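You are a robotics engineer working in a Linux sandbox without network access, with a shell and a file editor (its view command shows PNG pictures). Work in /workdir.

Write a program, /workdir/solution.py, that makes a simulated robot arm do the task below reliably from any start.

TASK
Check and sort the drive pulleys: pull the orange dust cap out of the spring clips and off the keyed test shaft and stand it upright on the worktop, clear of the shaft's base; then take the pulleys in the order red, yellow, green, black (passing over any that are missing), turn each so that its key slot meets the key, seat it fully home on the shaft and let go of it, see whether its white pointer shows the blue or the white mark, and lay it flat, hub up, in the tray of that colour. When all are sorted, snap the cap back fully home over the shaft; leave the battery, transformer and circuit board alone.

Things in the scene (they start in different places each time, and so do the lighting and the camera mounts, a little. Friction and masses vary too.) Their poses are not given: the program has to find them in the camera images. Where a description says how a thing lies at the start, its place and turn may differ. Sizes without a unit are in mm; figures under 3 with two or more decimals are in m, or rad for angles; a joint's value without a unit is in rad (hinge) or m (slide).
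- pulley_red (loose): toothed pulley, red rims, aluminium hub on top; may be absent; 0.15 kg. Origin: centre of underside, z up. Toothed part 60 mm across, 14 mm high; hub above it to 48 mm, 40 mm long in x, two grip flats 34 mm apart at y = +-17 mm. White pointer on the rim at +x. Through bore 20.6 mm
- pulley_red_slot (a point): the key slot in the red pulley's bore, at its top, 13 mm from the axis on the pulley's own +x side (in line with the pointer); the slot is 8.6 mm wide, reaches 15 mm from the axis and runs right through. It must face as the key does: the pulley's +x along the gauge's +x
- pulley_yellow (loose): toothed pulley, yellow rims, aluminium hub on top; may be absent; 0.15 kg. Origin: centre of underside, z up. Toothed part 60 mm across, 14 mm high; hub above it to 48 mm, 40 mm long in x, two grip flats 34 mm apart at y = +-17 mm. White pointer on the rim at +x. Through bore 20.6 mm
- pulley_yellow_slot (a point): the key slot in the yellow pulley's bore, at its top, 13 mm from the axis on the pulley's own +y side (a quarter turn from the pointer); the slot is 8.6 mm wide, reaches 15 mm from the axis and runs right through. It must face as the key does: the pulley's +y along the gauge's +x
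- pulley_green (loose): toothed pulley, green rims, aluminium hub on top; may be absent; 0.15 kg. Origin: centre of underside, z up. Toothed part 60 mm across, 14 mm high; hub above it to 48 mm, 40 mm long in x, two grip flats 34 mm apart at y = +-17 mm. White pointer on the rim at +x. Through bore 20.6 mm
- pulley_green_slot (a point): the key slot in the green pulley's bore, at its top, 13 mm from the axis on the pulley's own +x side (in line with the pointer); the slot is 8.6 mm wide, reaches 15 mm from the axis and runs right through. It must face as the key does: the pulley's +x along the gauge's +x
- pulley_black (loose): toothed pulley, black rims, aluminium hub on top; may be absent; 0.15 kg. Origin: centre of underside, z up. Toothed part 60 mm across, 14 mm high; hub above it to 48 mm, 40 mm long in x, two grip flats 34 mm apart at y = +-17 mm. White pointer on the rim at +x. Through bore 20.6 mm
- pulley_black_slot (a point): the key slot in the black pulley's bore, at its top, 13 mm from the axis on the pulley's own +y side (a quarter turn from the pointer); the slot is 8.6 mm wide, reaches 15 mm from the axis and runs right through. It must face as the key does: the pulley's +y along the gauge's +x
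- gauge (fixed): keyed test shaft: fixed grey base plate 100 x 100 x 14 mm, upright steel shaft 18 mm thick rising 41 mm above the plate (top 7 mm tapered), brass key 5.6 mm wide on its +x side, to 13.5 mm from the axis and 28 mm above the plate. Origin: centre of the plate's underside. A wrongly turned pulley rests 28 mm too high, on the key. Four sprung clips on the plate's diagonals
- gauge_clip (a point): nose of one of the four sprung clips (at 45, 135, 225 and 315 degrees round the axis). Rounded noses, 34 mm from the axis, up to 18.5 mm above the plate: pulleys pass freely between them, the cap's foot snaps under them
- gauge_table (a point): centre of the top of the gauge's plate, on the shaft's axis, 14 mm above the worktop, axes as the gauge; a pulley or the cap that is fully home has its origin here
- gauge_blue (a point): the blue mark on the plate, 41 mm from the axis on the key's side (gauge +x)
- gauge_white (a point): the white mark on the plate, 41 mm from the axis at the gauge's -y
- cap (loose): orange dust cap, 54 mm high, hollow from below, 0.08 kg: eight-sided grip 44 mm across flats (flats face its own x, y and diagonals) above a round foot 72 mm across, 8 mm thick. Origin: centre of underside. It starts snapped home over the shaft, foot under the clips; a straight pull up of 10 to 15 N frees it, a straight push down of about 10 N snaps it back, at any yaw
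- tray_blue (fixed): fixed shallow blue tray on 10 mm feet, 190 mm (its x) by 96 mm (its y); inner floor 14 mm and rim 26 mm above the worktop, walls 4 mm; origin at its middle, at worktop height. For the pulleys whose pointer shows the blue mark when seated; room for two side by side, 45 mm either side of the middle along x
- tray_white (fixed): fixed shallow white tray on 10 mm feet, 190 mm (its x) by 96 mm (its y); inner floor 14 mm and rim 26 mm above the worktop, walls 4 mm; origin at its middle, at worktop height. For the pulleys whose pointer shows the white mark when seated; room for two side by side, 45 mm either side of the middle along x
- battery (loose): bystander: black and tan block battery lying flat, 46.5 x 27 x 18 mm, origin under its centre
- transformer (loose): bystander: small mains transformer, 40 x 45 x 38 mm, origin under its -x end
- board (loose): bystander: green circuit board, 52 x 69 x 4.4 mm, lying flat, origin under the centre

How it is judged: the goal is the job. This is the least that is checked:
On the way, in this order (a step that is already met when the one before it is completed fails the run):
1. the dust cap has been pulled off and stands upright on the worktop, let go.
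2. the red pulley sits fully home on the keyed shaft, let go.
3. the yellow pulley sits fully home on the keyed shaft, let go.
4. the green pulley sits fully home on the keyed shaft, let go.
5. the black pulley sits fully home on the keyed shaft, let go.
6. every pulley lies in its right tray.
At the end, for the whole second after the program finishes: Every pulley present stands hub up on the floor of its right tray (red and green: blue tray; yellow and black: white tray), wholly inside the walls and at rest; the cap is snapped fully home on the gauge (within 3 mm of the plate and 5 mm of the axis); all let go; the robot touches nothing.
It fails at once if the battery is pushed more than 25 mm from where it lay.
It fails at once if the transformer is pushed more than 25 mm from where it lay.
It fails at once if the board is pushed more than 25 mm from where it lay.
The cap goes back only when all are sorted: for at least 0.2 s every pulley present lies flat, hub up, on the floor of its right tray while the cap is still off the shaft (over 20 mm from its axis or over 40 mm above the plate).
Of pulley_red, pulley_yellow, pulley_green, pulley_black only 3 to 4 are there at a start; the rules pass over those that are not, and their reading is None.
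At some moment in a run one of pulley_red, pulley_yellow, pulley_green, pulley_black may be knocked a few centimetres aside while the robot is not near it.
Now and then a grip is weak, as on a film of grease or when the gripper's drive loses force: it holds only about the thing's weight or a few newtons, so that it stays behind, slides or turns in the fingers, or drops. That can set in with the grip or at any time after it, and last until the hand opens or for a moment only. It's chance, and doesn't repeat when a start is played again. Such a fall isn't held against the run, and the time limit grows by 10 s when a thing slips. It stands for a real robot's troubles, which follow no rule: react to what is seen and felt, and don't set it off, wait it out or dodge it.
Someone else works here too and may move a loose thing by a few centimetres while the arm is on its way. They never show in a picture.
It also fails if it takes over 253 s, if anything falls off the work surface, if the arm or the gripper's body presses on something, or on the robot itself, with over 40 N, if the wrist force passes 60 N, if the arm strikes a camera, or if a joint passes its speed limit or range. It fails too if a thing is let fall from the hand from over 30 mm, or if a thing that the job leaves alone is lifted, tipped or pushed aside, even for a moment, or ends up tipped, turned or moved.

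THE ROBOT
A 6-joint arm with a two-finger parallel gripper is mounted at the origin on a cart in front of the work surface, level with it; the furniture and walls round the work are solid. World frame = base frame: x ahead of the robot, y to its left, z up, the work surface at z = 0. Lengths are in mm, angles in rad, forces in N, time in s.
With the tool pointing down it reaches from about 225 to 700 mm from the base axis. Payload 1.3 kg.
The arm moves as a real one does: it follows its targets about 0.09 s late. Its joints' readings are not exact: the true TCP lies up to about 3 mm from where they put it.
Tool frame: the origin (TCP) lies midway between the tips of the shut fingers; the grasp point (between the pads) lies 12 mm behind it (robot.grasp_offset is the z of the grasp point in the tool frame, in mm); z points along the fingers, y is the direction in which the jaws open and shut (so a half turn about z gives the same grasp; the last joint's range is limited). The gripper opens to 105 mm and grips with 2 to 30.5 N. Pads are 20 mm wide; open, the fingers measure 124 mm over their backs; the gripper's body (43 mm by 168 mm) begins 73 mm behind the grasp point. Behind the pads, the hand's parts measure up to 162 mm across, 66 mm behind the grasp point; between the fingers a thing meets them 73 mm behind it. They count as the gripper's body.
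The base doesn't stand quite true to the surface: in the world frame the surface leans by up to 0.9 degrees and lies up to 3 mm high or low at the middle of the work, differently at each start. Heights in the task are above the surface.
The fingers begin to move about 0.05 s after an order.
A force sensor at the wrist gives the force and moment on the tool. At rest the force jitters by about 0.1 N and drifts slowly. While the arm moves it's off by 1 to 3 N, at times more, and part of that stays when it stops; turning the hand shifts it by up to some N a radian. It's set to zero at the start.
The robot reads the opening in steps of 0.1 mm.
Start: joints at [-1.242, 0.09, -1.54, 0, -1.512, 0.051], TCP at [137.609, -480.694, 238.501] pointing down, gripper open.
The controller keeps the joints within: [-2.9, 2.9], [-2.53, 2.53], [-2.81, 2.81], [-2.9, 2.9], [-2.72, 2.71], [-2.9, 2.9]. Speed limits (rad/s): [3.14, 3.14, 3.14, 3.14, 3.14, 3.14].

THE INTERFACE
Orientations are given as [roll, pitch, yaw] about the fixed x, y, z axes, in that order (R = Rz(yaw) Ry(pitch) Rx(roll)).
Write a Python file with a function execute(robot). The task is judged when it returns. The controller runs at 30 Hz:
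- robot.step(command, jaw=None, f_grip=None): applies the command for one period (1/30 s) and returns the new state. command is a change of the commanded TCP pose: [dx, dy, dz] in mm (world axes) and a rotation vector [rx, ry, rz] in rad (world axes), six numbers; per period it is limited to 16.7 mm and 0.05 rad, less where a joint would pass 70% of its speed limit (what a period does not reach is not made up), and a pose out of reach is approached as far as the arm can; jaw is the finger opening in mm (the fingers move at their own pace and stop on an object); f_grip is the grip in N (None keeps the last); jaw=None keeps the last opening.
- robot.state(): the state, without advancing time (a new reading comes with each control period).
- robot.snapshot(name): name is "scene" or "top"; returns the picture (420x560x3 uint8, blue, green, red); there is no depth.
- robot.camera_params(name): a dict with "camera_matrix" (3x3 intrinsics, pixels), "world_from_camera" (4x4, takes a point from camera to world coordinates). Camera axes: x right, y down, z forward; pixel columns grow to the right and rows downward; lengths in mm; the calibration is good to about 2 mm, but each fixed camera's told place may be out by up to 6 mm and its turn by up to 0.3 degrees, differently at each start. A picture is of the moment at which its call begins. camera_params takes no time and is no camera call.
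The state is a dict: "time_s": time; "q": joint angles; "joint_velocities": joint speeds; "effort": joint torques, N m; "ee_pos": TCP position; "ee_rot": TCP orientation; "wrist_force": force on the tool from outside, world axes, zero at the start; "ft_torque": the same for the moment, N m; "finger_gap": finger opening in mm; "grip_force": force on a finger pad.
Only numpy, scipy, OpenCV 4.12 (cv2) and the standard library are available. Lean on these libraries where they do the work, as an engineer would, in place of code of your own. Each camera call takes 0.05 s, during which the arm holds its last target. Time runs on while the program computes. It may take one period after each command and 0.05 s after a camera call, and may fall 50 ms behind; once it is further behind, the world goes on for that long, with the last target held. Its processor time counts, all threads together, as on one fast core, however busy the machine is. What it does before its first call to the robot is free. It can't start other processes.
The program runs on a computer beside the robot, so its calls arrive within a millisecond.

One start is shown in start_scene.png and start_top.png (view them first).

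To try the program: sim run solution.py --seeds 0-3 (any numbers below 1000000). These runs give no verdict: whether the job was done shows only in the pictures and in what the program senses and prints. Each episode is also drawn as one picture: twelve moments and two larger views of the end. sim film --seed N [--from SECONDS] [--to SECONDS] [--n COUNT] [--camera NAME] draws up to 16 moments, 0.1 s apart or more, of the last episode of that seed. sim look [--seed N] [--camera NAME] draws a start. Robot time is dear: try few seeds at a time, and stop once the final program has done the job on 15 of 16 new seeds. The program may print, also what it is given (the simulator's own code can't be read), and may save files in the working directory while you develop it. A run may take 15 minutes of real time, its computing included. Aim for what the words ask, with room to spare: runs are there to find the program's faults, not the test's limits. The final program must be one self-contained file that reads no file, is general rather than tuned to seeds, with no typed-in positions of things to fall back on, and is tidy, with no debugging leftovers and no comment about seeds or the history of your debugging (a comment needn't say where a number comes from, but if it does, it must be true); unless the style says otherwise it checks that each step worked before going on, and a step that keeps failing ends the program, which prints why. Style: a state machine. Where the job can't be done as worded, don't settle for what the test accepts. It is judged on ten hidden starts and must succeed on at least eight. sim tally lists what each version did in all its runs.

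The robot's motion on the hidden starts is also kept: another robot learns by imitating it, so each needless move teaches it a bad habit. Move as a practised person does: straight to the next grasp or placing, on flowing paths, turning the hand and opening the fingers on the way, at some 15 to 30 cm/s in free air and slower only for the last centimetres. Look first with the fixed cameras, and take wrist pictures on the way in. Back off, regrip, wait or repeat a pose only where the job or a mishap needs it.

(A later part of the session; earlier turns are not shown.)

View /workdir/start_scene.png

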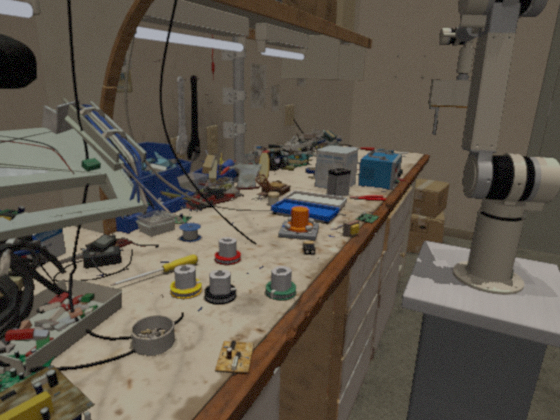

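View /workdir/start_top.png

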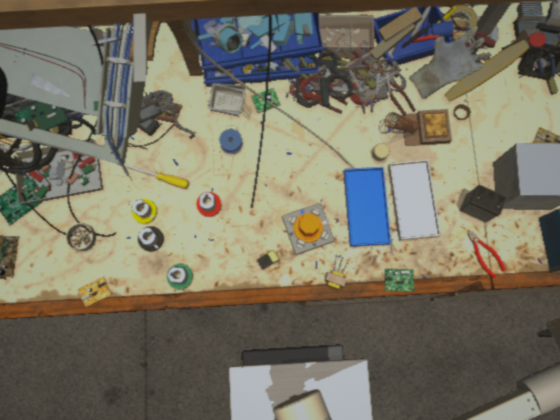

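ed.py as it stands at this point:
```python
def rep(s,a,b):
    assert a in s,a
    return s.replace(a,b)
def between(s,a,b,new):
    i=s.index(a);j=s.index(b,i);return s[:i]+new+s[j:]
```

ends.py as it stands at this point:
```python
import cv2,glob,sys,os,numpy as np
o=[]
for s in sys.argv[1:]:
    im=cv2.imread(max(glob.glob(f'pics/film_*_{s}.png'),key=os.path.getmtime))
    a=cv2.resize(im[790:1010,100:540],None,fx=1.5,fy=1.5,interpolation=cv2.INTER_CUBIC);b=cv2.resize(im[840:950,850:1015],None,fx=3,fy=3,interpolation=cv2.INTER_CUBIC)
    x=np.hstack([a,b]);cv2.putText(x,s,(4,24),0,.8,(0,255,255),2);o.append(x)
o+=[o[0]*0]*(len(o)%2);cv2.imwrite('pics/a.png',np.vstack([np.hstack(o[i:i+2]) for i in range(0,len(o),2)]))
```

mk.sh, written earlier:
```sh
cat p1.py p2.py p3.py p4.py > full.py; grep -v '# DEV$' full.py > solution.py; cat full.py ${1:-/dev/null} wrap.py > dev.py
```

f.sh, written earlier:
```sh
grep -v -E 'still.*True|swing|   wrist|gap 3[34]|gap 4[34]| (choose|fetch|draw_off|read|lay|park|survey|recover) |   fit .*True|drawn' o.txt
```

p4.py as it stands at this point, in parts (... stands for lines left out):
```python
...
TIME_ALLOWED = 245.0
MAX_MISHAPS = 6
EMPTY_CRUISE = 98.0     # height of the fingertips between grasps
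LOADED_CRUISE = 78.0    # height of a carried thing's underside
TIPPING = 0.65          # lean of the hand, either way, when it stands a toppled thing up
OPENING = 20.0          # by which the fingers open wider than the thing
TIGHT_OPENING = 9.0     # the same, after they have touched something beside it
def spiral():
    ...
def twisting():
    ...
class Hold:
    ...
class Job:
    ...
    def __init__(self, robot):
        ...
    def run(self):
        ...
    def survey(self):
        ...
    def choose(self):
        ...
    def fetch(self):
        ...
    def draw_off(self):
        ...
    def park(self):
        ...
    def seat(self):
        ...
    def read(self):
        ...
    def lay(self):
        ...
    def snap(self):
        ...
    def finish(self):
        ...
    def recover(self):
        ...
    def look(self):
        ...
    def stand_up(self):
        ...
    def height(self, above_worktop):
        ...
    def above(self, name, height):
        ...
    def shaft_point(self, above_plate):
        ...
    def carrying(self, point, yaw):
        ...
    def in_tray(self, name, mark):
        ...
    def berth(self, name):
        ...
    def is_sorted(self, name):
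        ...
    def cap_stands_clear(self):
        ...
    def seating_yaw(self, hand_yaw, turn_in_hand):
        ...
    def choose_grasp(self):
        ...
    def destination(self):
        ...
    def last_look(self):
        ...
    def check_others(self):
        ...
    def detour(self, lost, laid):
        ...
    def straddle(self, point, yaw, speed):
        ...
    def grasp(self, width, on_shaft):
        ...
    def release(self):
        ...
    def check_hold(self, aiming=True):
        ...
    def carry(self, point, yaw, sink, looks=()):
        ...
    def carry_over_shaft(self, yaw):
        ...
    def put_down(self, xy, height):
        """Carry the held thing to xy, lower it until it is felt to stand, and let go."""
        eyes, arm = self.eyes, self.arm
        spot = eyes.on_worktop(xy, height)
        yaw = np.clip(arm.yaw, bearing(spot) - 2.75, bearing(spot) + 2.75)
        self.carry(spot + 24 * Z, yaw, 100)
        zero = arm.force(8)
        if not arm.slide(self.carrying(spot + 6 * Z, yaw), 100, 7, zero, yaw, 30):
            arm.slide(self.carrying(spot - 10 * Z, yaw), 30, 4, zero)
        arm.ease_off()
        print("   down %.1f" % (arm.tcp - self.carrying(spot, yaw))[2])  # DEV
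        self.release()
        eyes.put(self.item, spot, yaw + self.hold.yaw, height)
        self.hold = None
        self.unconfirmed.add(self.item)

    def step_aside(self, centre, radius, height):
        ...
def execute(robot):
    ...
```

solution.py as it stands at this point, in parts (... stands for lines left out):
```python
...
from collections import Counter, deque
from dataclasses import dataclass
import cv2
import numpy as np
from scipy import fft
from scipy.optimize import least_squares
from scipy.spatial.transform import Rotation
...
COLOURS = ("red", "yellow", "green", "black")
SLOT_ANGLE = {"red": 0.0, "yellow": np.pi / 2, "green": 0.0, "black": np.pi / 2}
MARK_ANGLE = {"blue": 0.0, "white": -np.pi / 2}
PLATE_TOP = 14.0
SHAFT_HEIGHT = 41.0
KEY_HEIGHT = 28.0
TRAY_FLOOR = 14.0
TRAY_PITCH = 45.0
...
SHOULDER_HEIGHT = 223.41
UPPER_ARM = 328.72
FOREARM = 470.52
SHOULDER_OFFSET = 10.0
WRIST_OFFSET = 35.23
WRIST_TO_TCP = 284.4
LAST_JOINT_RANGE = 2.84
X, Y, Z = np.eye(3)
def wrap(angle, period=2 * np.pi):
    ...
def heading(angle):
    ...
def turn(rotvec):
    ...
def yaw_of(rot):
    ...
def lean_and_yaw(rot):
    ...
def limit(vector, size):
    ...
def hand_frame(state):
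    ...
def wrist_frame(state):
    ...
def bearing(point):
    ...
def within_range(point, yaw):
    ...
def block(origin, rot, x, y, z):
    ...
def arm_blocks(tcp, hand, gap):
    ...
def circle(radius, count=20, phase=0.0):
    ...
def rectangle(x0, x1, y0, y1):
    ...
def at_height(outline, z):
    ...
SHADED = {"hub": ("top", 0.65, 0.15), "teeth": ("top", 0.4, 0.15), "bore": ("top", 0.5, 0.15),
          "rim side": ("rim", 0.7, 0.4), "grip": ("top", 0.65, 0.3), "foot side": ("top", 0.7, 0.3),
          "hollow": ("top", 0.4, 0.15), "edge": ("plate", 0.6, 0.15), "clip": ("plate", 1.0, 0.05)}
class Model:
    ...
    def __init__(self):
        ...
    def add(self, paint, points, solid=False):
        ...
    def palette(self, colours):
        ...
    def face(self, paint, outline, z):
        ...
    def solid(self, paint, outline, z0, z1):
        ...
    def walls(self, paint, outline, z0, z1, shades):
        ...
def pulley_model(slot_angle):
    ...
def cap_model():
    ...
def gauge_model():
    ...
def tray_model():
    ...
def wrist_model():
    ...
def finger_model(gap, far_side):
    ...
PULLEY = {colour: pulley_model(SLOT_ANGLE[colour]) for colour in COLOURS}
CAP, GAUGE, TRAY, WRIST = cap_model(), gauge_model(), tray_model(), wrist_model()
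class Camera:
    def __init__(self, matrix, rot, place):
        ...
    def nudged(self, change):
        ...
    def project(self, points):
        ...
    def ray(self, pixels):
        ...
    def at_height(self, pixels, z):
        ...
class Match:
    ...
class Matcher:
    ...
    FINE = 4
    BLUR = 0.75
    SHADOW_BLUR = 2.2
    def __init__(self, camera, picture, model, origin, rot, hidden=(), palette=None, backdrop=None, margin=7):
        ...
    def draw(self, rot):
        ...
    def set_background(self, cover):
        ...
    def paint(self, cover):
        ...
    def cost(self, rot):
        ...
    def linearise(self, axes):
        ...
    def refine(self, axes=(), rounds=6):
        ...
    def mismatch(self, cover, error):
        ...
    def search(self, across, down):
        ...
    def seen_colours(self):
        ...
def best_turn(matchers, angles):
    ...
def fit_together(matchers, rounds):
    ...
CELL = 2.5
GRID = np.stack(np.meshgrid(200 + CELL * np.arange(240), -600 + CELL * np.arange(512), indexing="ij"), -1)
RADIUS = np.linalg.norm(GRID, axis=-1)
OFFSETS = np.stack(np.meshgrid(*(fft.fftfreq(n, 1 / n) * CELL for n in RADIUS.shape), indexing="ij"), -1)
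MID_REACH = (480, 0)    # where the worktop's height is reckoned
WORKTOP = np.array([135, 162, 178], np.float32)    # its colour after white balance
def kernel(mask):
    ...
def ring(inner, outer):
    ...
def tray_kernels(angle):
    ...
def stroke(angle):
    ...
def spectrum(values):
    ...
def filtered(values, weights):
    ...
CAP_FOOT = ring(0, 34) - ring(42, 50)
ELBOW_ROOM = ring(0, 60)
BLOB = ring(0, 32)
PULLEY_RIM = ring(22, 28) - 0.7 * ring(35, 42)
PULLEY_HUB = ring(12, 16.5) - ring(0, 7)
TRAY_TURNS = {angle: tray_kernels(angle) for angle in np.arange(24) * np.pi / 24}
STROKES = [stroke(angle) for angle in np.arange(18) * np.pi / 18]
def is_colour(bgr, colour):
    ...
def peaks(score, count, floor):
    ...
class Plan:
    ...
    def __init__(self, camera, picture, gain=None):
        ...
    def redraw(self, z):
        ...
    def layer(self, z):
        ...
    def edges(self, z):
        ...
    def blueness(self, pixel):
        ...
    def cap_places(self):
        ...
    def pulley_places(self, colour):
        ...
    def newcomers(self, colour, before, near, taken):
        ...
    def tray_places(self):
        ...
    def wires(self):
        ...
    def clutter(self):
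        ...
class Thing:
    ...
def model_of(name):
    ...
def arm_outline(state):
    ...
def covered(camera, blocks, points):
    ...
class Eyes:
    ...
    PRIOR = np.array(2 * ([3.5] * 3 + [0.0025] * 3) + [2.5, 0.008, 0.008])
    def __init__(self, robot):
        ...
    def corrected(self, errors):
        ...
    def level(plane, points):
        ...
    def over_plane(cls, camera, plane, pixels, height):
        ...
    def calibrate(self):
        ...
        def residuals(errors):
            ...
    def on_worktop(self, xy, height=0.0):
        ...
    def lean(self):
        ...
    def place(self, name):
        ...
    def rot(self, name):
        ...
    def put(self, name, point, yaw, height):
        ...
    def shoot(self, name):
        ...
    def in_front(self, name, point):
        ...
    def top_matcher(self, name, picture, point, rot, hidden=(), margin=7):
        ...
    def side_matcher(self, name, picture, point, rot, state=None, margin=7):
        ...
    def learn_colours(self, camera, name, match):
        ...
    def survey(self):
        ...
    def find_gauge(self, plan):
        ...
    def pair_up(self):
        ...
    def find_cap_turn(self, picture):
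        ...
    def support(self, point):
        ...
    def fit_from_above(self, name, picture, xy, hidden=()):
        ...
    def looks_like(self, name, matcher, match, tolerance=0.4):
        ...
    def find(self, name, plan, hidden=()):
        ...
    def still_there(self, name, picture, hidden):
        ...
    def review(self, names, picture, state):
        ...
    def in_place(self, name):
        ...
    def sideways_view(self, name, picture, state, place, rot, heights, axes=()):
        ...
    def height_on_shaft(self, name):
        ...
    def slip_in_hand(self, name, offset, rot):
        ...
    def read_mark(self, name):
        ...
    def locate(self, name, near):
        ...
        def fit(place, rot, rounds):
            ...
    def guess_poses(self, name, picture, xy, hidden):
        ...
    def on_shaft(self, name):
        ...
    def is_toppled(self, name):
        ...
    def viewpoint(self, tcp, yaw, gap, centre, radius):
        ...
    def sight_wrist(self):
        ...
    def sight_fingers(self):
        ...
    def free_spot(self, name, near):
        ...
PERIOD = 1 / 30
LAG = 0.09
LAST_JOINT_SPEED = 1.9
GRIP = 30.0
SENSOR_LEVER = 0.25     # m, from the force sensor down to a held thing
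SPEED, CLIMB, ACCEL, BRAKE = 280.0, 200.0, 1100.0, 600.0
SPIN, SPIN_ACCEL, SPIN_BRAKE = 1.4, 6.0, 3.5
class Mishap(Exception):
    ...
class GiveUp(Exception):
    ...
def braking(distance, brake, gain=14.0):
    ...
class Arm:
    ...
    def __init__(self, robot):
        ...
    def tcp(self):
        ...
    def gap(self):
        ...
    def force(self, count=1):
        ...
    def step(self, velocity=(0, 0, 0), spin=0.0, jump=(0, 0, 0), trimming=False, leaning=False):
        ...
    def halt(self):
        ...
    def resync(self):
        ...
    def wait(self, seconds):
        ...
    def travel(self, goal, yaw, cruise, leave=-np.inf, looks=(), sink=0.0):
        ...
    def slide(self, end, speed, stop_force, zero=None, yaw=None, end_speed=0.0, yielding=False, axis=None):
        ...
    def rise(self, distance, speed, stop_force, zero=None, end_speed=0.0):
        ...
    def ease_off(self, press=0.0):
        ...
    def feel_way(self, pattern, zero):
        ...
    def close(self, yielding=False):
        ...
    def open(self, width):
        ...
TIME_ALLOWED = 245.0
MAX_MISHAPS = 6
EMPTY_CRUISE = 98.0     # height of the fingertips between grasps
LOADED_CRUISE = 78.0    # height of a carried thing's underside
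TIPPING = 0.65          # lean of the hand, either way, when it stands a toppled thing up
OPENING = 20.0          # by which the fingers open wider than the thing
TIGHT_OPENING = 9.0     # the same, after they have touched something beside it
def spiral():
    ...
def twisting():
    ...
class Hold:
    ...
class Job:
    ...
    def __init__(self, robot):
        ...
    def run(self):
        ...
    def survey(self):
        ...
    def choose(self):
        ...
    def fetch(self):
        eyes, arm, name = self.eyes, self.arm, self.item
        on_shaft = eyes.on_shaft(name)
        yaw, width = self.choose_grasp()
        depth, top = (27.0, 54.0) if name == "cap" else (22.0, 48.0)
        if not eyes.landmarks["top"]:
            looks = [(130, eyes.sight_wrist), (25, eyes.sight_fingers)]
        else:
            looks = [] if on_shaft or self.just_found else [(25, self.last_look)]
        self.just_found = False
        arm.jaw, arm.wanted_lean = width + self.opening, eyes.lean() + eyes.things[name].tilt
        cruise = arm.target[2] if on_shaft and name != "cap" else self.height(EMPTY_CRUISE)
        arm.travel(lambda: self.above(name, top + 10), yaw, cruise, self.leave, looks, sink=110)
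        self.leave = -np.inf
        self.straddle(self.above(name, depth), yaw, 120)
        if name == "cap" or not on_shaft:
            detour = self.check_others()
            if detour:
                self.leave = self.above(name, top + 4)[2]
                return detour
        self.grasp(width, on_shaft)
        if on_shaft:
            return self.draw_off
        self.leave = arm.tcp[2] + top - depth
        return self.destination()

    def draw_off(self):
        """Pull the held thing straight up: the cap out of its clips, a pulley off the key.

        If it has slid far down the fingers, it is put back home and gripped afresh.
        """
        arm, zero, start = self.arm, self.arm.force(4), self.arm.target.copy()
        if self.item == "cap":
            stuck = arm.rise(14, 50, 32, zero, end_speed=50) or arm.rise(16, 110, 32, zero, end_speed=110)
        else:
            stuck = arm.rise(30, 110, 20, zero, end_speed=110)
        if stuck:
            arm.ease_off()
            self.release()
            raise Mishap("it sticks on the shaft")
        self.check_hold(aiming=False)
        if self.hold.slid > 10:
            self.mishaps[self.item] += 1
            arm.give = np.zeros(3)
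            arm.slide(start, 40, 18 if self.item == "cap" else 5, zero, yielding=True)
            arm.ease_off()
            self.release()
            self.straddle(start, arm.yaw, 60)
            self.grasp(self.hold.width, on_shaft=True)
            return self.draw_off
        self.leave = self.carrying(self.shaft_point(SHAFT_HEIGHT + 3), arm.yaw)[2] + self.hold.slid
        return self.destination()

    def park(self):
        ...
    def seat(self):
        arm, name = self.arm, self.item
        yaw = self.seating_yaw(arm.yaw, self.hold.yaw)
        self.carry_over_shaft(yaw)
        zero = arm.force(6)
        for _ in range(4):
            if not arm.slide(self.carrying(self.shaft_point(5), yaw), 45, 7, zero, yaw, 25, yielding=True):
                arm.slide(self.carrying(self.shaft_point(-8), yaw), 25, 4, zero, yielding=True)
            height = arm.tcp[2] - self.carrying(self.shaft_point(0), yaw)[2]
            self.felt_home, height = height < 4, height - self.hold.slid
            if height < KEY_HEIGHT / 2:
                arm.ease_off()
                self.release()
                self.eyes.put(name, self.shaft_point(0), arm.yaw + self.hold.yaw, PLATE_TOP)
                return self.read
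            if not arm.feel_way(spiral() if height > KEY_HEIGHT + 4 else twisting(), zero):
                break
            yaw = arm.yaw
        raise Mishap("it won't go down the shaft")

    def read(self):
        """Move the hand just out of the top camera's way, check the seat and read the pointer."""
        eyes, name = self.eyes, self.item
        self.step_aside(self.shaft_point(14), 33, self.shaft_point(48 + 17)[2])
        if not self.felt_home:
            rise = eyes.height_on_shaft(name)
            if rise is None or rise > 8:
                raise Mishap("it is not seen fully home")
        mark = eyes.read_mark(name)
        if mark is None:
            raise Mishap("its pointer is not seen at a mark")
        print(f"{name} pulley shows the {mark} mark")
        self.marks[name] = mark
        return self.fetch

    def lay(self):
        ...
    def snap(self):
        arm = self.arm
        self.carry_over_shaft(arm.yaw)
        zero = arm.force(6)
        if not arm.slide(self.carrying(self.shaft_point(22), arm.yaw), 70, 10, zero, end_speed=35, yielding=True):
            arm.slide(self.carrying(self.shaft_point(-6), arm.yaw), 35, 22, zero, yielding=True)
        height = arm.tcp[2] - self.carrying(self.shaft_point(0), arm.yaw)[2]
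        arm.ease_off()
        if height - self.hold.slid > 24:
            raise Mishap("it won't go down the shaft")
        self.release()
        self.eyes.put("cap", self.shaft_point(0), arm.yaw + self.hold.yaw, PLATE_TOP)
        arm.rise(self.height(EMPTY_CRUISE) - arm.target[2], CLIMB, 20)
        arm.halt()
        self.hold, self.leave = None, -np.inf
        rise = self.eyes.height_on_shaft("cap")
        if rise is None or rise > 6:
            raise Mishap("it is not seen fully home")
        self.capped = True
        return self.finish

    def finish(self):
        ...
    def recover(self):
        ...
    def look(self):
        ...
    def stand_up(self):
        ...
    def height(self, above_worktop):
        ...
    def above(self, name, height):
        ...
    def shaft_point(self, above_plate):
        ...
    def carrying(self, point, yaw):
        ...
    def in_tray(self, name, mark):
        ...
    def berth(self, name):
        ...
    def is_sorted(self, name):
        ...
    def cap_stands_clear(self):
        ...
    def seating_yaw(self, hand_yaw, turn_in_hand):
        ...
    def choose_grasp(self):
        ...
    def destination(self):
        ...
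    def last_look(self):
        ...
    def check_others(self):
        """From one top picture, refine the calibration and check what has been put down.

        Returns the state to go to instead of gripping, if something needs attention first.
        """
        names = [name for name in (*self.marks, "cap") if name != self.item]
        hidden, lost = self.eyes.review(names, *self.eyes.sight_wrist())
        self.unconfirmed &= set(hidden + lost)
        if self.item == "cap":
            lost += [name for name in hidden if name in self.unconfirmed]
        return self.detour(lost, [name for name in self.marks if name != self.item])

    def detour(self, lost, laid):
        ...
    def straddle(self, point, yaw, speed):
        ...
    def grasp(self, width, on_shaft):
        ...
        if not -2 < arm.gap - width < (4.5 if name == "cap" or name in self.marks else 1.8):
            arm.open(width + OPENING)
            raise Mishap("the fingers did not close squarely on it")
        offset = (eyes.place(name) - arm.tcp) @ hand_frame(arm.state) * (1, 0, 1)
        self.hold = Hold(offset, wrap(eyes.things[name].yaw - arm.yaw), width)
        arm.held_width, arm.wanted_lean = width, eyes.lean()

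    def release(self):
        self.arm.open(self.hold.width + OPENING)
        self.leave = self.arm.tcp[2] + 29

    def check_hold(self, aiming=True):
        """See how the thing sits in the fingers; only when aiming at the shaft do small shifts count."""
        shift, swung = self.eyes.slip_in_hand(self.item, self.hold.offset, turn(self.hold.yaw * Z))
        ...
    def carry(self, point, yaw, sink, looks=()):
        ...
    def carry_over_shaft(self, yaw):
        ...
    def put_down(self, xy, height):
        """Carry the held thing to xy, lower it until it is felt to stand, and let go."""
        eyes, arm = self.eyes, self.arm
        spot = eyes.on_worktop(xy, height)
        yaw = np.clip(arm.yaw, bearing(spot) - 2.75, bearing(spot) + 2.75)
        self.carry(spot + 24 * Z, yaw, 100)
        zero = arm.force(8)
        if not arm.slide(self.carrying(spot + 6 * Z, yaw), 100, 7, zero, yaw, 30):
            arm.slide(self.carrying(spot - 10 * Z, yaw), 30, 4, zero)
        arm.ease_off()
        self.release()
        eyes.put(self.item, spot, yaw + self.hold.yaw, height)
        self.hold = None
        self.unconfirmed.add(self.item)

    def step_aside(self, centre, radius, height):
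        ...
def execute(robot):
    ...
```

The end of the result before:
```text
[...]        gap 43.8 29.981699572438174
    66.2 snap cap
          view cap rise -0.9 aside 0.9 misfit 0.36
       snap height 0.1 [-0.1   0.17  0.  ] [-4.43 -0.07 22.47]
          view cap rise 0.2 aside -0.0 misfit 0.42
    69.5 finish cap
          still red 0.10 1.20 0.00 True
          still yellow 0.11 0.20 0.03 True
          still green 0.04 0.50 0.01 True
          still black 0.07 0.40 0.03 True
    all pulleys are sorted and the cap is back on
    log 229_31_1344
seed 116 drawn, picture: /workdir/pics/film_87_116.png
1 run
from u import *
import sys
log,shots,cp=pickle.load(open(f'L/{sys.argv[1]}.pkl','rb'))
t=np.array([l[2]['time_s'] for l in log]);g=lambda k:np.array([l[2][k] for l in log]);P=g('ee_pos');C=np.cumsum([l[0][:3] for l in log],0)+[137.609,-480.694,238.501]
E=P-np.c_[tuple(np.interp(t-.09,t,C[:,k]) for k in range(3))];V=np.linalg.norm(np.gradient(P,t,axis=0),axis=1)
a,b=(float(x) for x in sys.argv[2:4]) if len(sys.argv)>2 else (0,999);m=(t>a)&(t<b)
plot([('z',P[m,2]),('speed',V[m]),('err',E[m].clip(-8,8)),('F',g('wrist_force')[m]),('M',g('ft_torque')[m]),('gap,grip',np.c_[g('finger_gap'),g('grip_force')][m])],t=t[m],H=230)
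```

```bash
cd /workdir; cat > e.py <<'E'
from ed import *
s=open('p4.py').read()
s=rep(s,'''    def release(self):
        self.arm.open(''','''    def release(self, too_low=0.0):
        """Stop pressing and let go; fingers that have slid down the thing first come back off its rim."""
        self.arm.ease_off(press=-max(too_low - 2.5, 0.0))
        self.arm.open(''')
s=rep(s,'''            arm.ease_off()
            self.release()
            raise''','''            self.release()
            raise''')
s=rep(s,'''            arm.ease_off()
            self.release()
            self.straddle''','''            self.release()
            self.straddle''')
s=rep(s,'''            self.felt_home, height = height < 4, height - self.hold.slid
            if height < KEY_HEIGHT / 2:
                arm.ease_off()
                self.release()
''','''            if height - self.hold.slid < KEY_HEIGHT / 2:
                self.felt_home = height < 4
                self.release(too_low=-height)
''')
s=rep(s,"spiral() if height > KEY_HEIGHT + 4","spiral() if height - self.hold.slid > KEY_HEIGHT + 4")
s=rep(s,"self.shaft_point(-8)","self.shaft_point(-6)")
s=rep(s,'''        arm.ease_off()
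        if height - self.hold.slid > 24:
            raise Mishap("it won't go down the shaft")
        self.release()
''','''        if height - self.hold.slid > 24:
            arm.ease_off()
            raise Mishap("it won't go down the shaft")
        self.release(too_low=-height)
''')
s=rep(s,"spot - 10 * Z","spot - 7 * Z")
s=rep(s,'''        arm.ease_off()
        print("   down''','''        print("   down''')
s=rep(s,'''  # DEV
        self.release()
        eyes.put(self.item, spot''','''  # DEV
        self.release(too_low=(self.carrying(spot, yaw) - arm.tcp)[2])
        eyes.put(self.item, spot''')
s=rep(s,'''        self.marks[name] = mark
        return self.fetch
''','''        self.marks[name] = mark
        tray_in_order = all(self.is_sorted(other) for other in self.marks.keys() - {name} if self.marks[other] == mark)
        return self.fetch if tray_in_order else self.choose
''')
s=rep(s,'''        return self.detour(lost, [name for name in self.marks if name != self.item])
''','''        return self.detour(lost, self.marks if self.item == "cap" else [])
''')
s=rep(s,'''        cruise = arm.target[2] if on_shaft and name != "cap" else self.height(EMPTY_CRUISE)
''','''        close_by = on_shaft and name != "cap" and np.linalg.norm((arm.target - eyes.place(name))[:2]) < 110
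        cruise = max(arm.target[2], self.above(name, top + 10)[2]) if close_by else self.height(EMPTY_CRUISE)
''')
open('p4.py','w').write(s)
E
python3 e.py; cat > inj3.py <<'E'
# test harness: the fingers loosen as the yellow pulley reaches the plate
_slide = Arm.slide
def slide(self, end, speed, *a, **k):
    if speed == 25 and not hasattr(self, 'done'):
        self.done = 1; self.jaw = 34.6; print('   INJECT loose')
    return _slide(self, end, speed, *a, **k)
Arm.slide = slide
E
sh mk.sh inj3.py; python3 -m pyflakes solution.py; awk 'length>120' solution.py; sim run dev.py --seeds 116 > o.txt; grep -v -E 'swing|fit.*True|still.*True|wrist \[|view|side' o.txt
```

```text
seed 116: ran (67.64 s, 0.39 s of it while the program computed)
  peaks (forces smoothed over 0.04 s; joint_speed as a share of its limit): {'wrist_N': 22.41, 'joint_speed': 0.61}; upsets: ['pulley_green knocked at 45.6 s']
  printed:
    0.0 survey cap
          blueness [ 0.37 -0.05 -0.05 -0.01]
          gauge 0.09
    0.0 fetch cap
          fingers [ 0.41 -0.97] 0.1
       gap 43.8 29.968822316732258
    4.0 draw_off cap
    4.4 park cap
       down -0.2
    6.3 choose cap
    6.3 fetch red
       gap 33.9 29.957747161388397
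    10.7 seat red
       INJECT loose
       seat height -4.7 [ 1.63 -0.7   0.  ] [-2.8   0.67 12.49]
    14.9 read red
          read red [-0.15 -0.57] 0.07 angle -0.03 True
    red pulley shows the blue mark
    15.7 fetch red
       gap 33.9 29.998386204242706
    17.0 draw_off red
    17.3 lay red
       down -0.7
    20.0 choose red
    20.0 fetch yellow
       gap 33.9 29.865354001522064
    23.8 seat yellow
       seat height -0.1 [0. 0. 0.] [-0.33 -0.03  8.99]
    27.1 read yellow
          read yellow [-0.33 -0.22] 0.10 angle -1.57 True
    yellow pulley shows the white mark
    28.0 fetch yellow
       gap 33.9 29.968325793743134
    29.4 draw_off yellow
    29.7 lay yellow
       down -0.4
    32.0 choose yellow
    32.0 fetch green
       gap 33.9 29.95756208896637
    35.7 seat green
       seat height -0.2 [ 1.65 -0.67  0.  ] [-0.09 -0.29  7.81]
    39.2 read green
          read green [0.16 0.33] 0.10 angle -0.00 True
    green pulley shows the blue mark
    40.1 fetch green
       gap 33.9 29.99970316886902
    41.4 draw_off green
    41.6 lay green
       down -0.7
    44.5 choose green
    44.5 fetch black
          still green 0.54 3.04 0.03 False
       gap 33.9 29.964528679847717
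    48.0 seat black
       seat height -0.2 [ 0.29 -0.1   0.  ] [-1.29 -0.86  6.04]
    51.0 read black
          read black [-0.13  0.35] 0.06 angle -1.58 True
    black pulley shows the white mark
    51.9 fetch black
       gap 33.9 29.953079223632812
    53.3 draw_off black
    53.6 lay black
       down -0.5
    56.0 choose black
    56.0 fetch green
       gap 34.1 29.796191453933716
    58.9 lay green
       down -0.0
    60.3 choose green
    60.3 fetch cap
       gap 43.8 29.983981246186886
    62.9 snap cap
       snap height 0.0 [-0.46  0.19  0.  ] [-4.63  0.1  23.53]
    66.2 finish cap
    all pulleys are sorted and the cap is back on
    log 229_31_1344
seed 116 drawn, picture: /workdir/pics/film_88_116.png
1 run
```

```bash
cd /workdir; sh mk.sh; md5sum solution.py; sim run solution.py --seeds 130-133 | tee r1.txt | grep -v -E 'shows the|drawn|printed'
```

```text
a051977c04e30dd918fea7448f2219e1  solution.py
seed 130: ran (65.84 s, 0.39 s of it while the program computed)
  peaks (forces smoothed over 0.04 s; joint_speed as a share of its limit): {'wrist_N': 15.79, 'joint_speed': 0.59}; upsets: ['pulley_red was moved 34 mm at 7.1 s', 'pulley_red knocked at 37.0 s']
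    8.0 s, red: it is no longer where it was
    16.9 s, red: slid 19 mm down the fingers
    17.0 s, red: it slipped out of the fingers
    all pulleys are sorted and the cap is back on
seed 131: ran (50.97 s, 0.42 s of it while the program computed)
  peaks (forces smoothed over 0.04 s; joint_speed as a share of its limit): {'wrist_N': 21.16, 'joint_speed': 0.34}
    38.0 s, black: slid 21 mm down the fingers
    38.1 s, black: it slipped out of the fingers
    all pulleys are sorted and the cap is back on
seed 132: ran (52.92 s, 0.3 s of it while the program computed)
  peaks (forces smoothed over 0.04 s; joint_speed as a share of its limit): {'wrist_N': 20.91, 'joint_speed': 0.56}
    15.7 s, yellow: slid 15 mm down the fingers
    all pulleys are sorted and the cap is back on
seed 133: ran (62.88 s, 0.42 s of it while the program computed)
  peaks (forces smoothed over 0.04 s; joint_speed as a share of its limit): {'wrist_N': 19.06, 'joint_speed': 0.61}; upsets: ['pulley_red was moved 21 mm at 7.0 s']
    7.9 s, red: it is no longer where it was
    all pulleys are sorted and the cap is back on
4 run
```

```bash
cd /workdir; sim run solution.py --seeds 134-137 | tee r2.txt | grep -v -E 'shows the|drawn|printed'; python3 ends.py 130 131 132 133 134 135 136 137
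```

View /workdir/pics/a.png

```text
seed 134: ran (47.93 s, 0.33 s of it while the program computed)
  peaks (forces smoothed over 0.04 s; joint_speed as a share of its limit): {'wrist_N': 24.57, 'joint_speed': 0.51}; upsets: ['pulley_red was moved 31 mm at 5.0 s', 'pulley_green knocked at 16.5 s']
    all pulleys are sorted and the cap is back on
seed 135: ran (60.55 s, 0.32 s of it while the program computed)
  peaks (forces smoothed over 0.04 s; joint_speed as a share of its limit): {'wrist_N': 21.7, 'joint_speed': 0.61}; upsets: ['pulley_yellow knocked at 42.3 s']
    all pulleys are sorted and the cap is back on
seed 136: ran (50.78 s, 0.38 s of it while the program computed)
  peaks (forces smoothed over 0.04 s; joint_speed as a share of its limit): {'wrist_N': 21.15, 'joint_speed': 0.61}; upsets: ['pulley_red was moved 29 mm at 2.9 s']
    all pulleys are sorted and the cap is back on
seed 137: ran (49.6 s, 0.4 s of it while the program computed)
  peaks (forces smoothed over 0.04 s; joint_speed as a share of its limit): {'wrist_N': 20.66, 'joint_speed': 0.52}; upsets: ['pulley_red was moved 26 mm at 3.3 s', 'pulley_yellow knocked at 43.6 s']
    all pulleys are sorted and the cap is back on
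4 run
```

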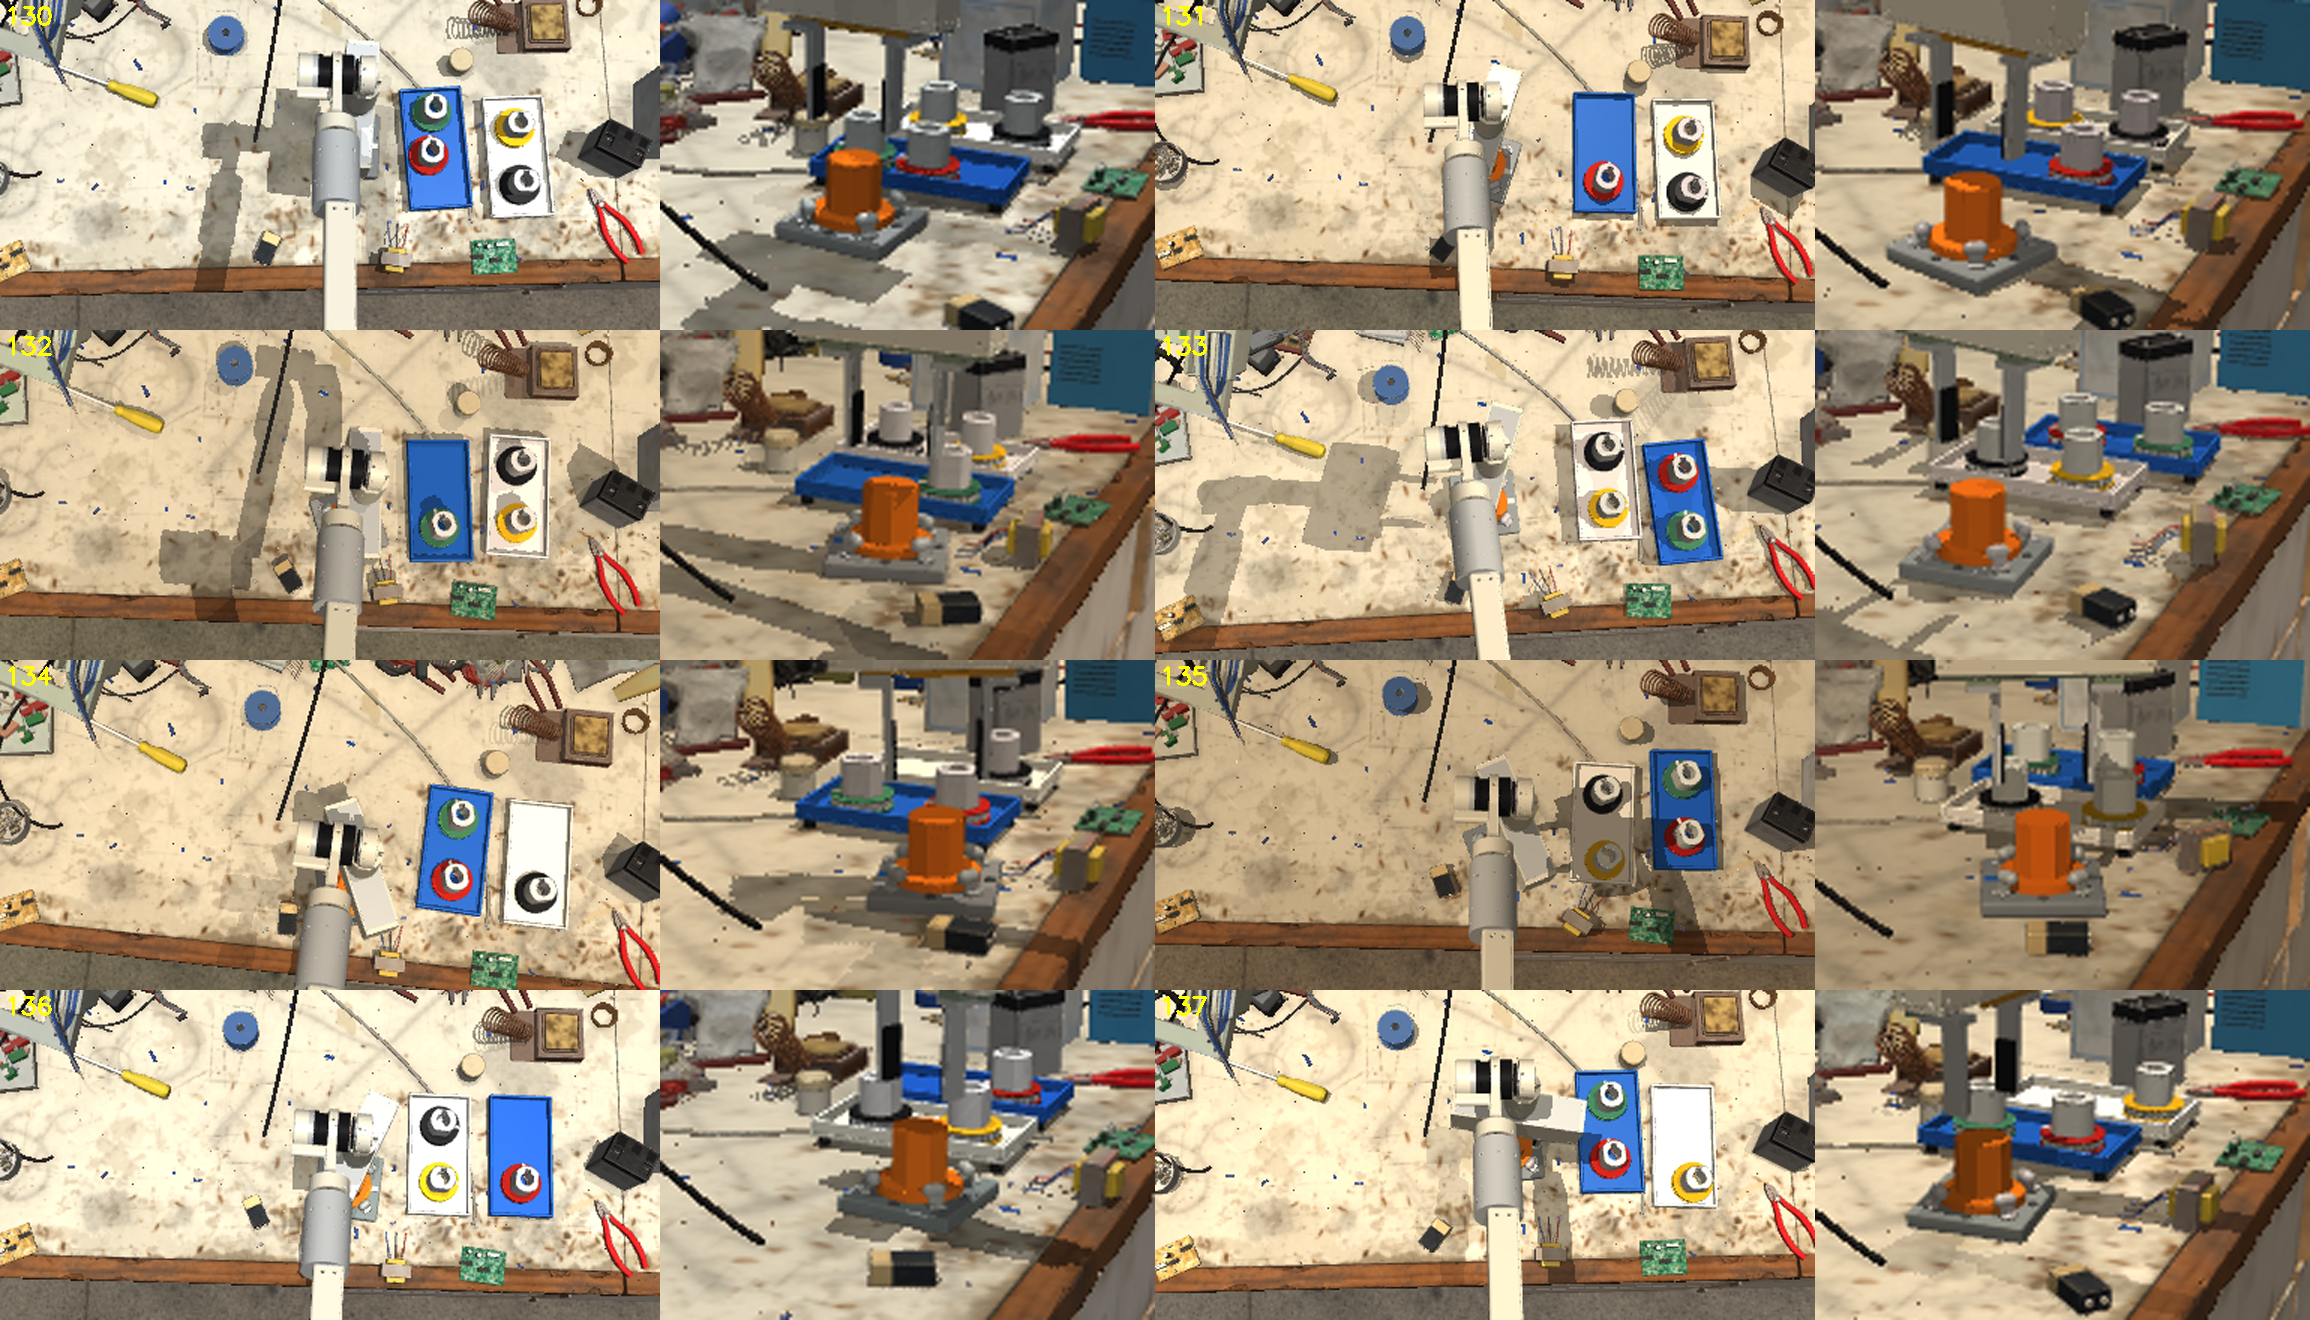

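```bash
cd /workdir; sim run solution.py --seeds 138-141 | tee r3.txt | grep -v -E 'shows the|drawn|printed'
```

```text
seed 138: ran (63.73 s, 0.39 s of it while the program computed)
  peaks (forces smoothed over 0.04 s; joint_speed as a share of its limit): {'wrist_N': 18.13, 'joint_speed': 0.54}; upsets: ['pulley_black knocked at 43.4 s']
    44.6 s, black: it is no longer where it was
    all pulleys are sorted and the cap is back on
seed 139: ran (61.64 s, 0.31 s of it while the program computed)
  peaks (forces smoothed over 0.04 s; joint_speed as a share of its limit): {'wrist_N': 22.3, 'joint_speed': 0.52}; upsets: ['pulley_black knocked at 28.6 s']
    all pulleys are sorted and the cap is back on
seed 140: ran (63.04 s, 0.31 s of it while the program computed)
  peaks (forces smoothed over 0.04 s; joint_speed as a share of its limit): {'wrist_N': 19.76, 'joint_speed': 0.4}; upsets: ['pulley_red was moved 17 mm at 2.6 s', 'pulley_green knocked at 22.9 s']
    all pulleys are sorted and the cap is back on
seed 141: ran (71.09 s, 0.39 s of it while the program computed)
  peaks (forces smoothed over 0.04 s; joint_speed as a share of its limit): {'wrist_N': 20.38, 'joint_speed': 0.58}; upsets: ['pulley_red was moved 33 mm at 8.1 s', 'pulley_black knocked at 58.8 s']
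    9.3 s, red: it is no longer where it was
    all pulleys are sorted and the cap is back on
4 run
```

```bash
cd /workdir; sim run solution.py --seeds 142-145 | tee r4.txt | grep -v -E 'shows the|drawn|printed'; python3 ends.py 138 139 140 141 142 143 144 145; cat r[1-4].txt | grep shows | sort | uniq -c; sim tally | tail -30; md5sum solution.py
```

View /workdir/pics/a.png

```text
seed 142: ran (46.53 s, 0.3 s of it while the program computed)
  peaks (forces smoothed over 0.04 s; joint_speed as a share of its limit): {'wrist_N': 20.34, 'joint_speed': 0.46}
    all pulleys are sorted and the cap is back on
seed 143: ran (48.54 s, 0.29 s of it while the program computed)
  peaks (forces smoothed over 0.04 s; joint_speed as a share of its limit): {'wrist_N': 22.63, 'joint_speed': 0.51}; upsets: ['pulley_yellow knocked at 27.6 s']
    22.7 s, green: slid 6 mm down the fingers
    all pulleys are sorted and the cap is back on
seed 144: ran (64.23 s, 0.37 s of it while the program computed)
  peaks (forces smoothed over 0.04 s; joint_speed as a share of its limit): {'wrist_N': 17.72, 'joint_speed': 0.41}; upsets: ['pulley_red was moved 30 mm at 7.0 s']
    7.9 s, red: it is no longer where it was
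    all pulleys are sorted and the cap is back on
seed 145: ran (62.93 s, 0.3 s of it while the program computed)
  peaks (forces smoothed over 0.04 s; joint_speed as a share of its limit): {'wrist_N': 19.97, 'joint_speed': 0.55}; upsets: ['pulley_black knocked at 23.1 s']
    all pulleys are sorted and the cap is back on
4 run
     15     black pulley shows the white mark
     14     green pulley shows the blue mark
     13     red pulley shows the blue mark
     15     yellow pulley shows the white mark
versions 1-9: 30 runs
version 10, dev.py: 2 runs, on seeds 9-10; peak wrist force 48 N, highest fall 40 mm, largest shift of a thing to be left alone 0 mm
version 11, dev.py: 6 runs, on seeds 20-25; peak wrist force 22 N, highest fall 0 mm, largest shift of a thing to be left alone 0 mm
version 12, probe.py: 30 runs, on seeds 200-229; peak wrist force 0 N, highest fall 0 mm, largest shift of a thing to be left alone 0 mm
version 13, dev.py: 3 runs, on seeds 20,23,25; peak wrist force 20 N, highest fall 0 mm, largest shift of a thing to be left alone 0 mm
version 14, solution.py: 4 runs, on seeds 100-103; peak wrist force 53 N, highest fall 3 mm, largest shift of a thing to be left alone 0 mm
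version 15, dev.py: 1 runs, on seeds 101; peak wrist force 11 N, highest fall 0 mm, largest shift of a thing to be left alone 0 mm
version 16, dev.py: 1 runs, on seeds 101; peak wrist force 12 N, highest fall 0 mm, largest shift of a thing to be left alone 0 mm
version 17, dev.py: 1 runs, on seeds 101; peak wrist force 17 N, highest fall 0 mm, largest shift of a thing to be left alone 0 mm
version 18, solution.py: 8 runs, on seeds 110-117; peak wrist force 44 N, highest fall 0 mm, largest shift of a thing to be left alone 0 mm
version 19, dev.py: 1 runs, on seeds 116; peak wrist force 21 N, highest fall 0 mm, largest shift of a thing to be left alone 0 mm
version 20, dev.py: 1 runs, on seeds 116; peak wrist force 22 N, highest fall 0 mm, largest shift of a thing to be left alone 0 mm
version 21, solution.py as it stands: 16 runs, on seeds 130-145; peak wrist force 25 N, highest fall 0 mm, largest shift of a thing to be left alone 0 mm
a051977c04e30dd918fea7448f2219e1  solution.py
```

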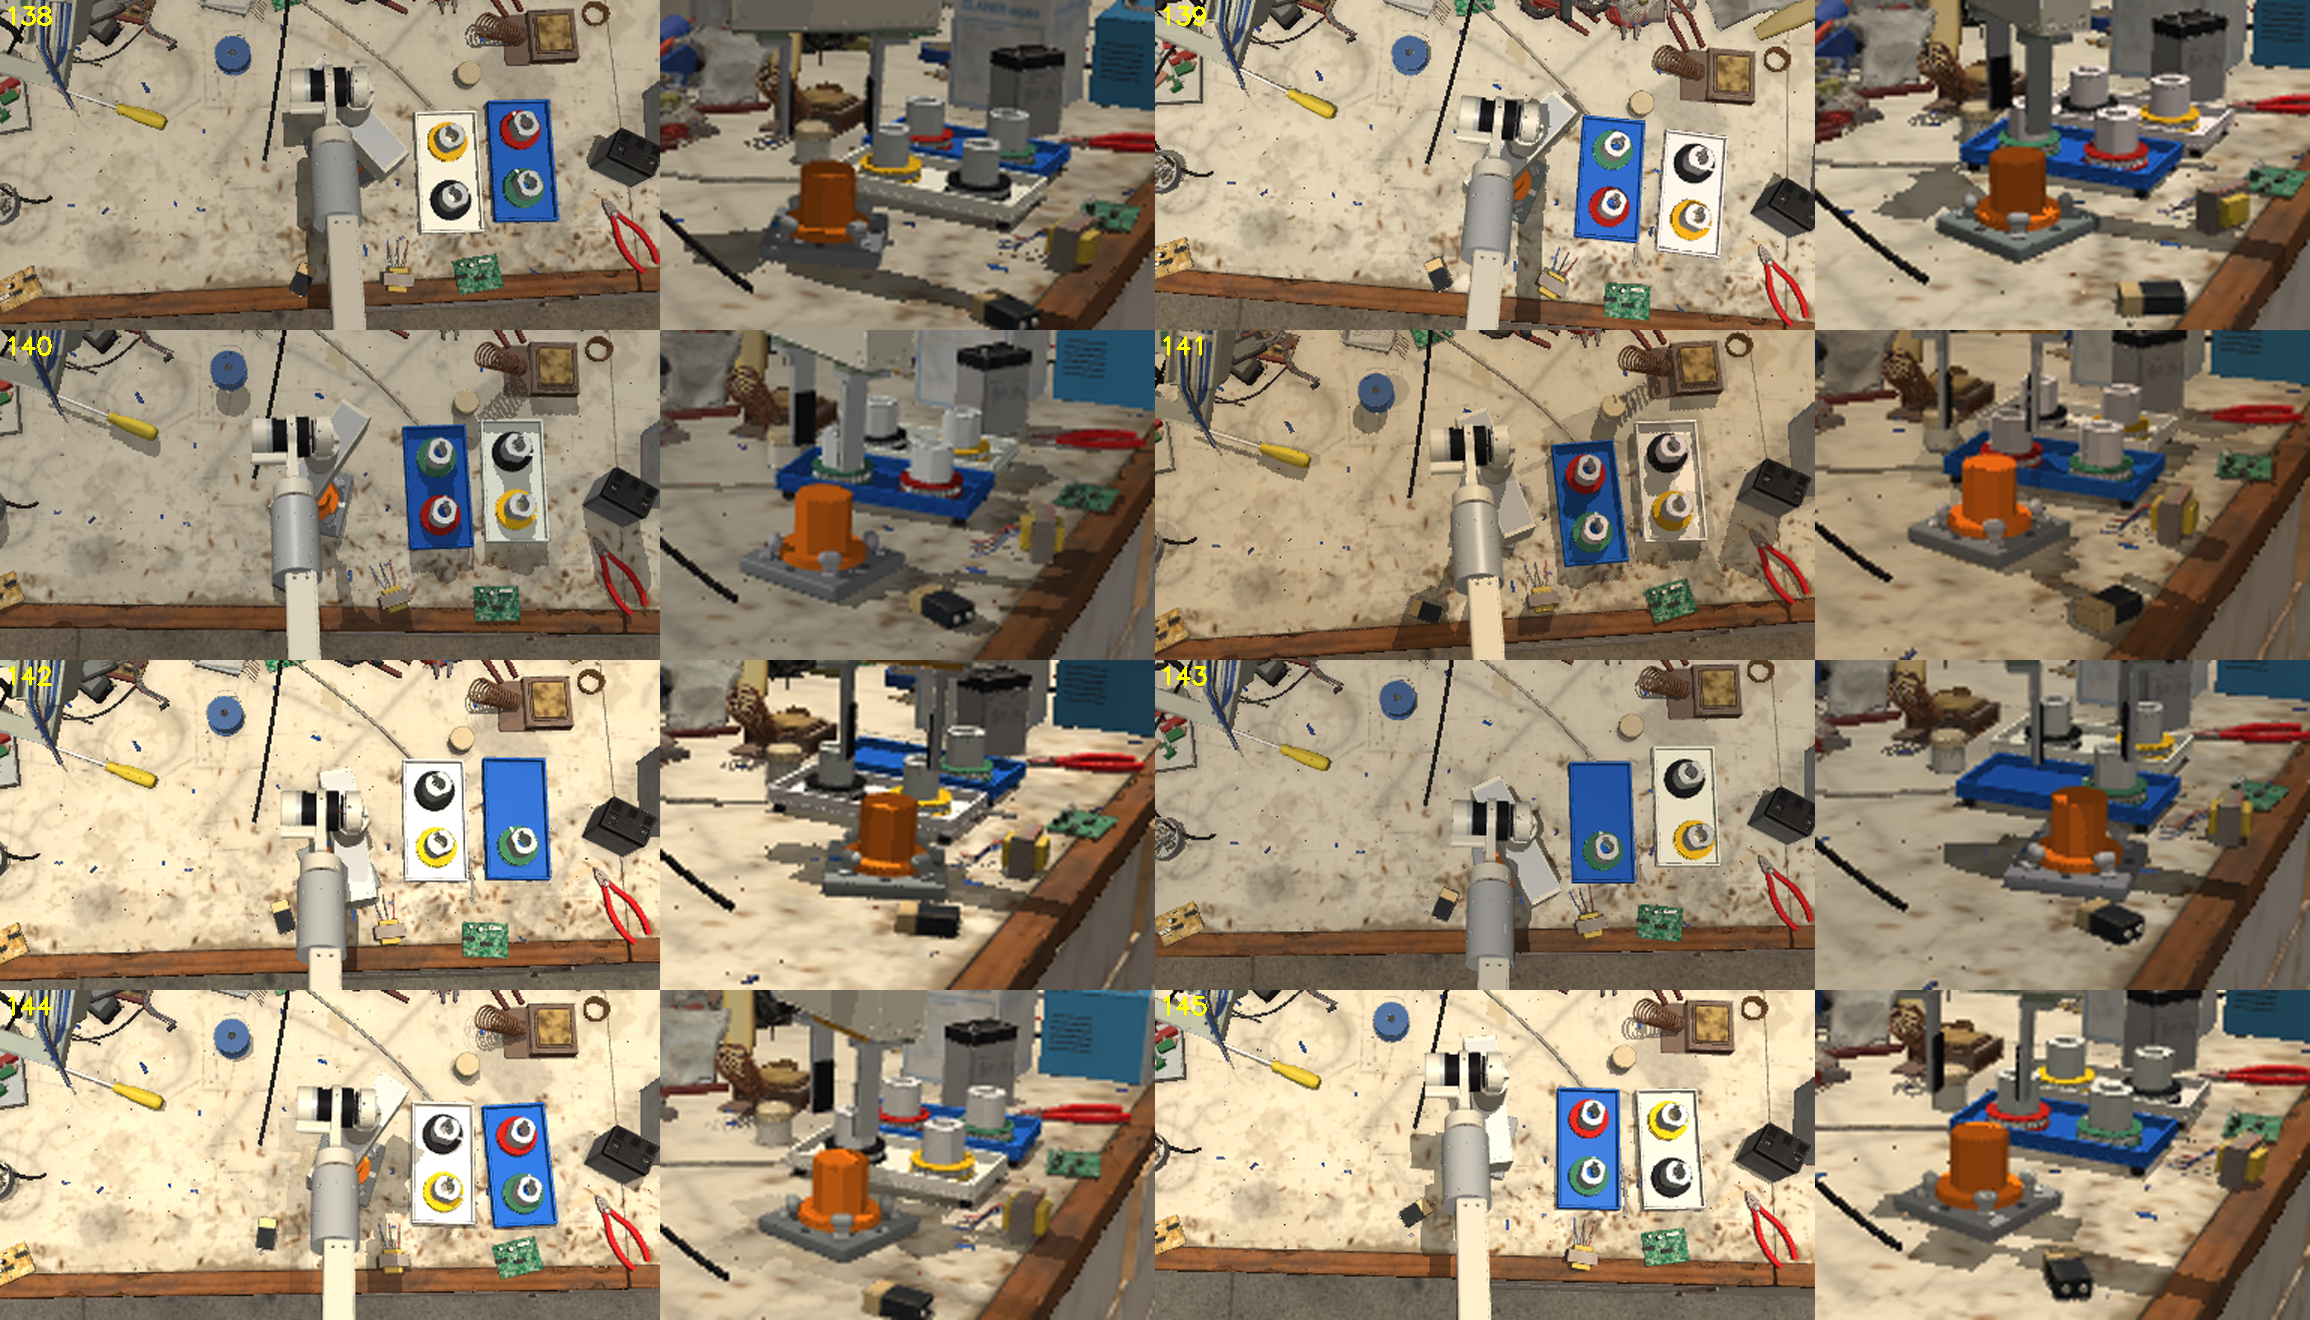

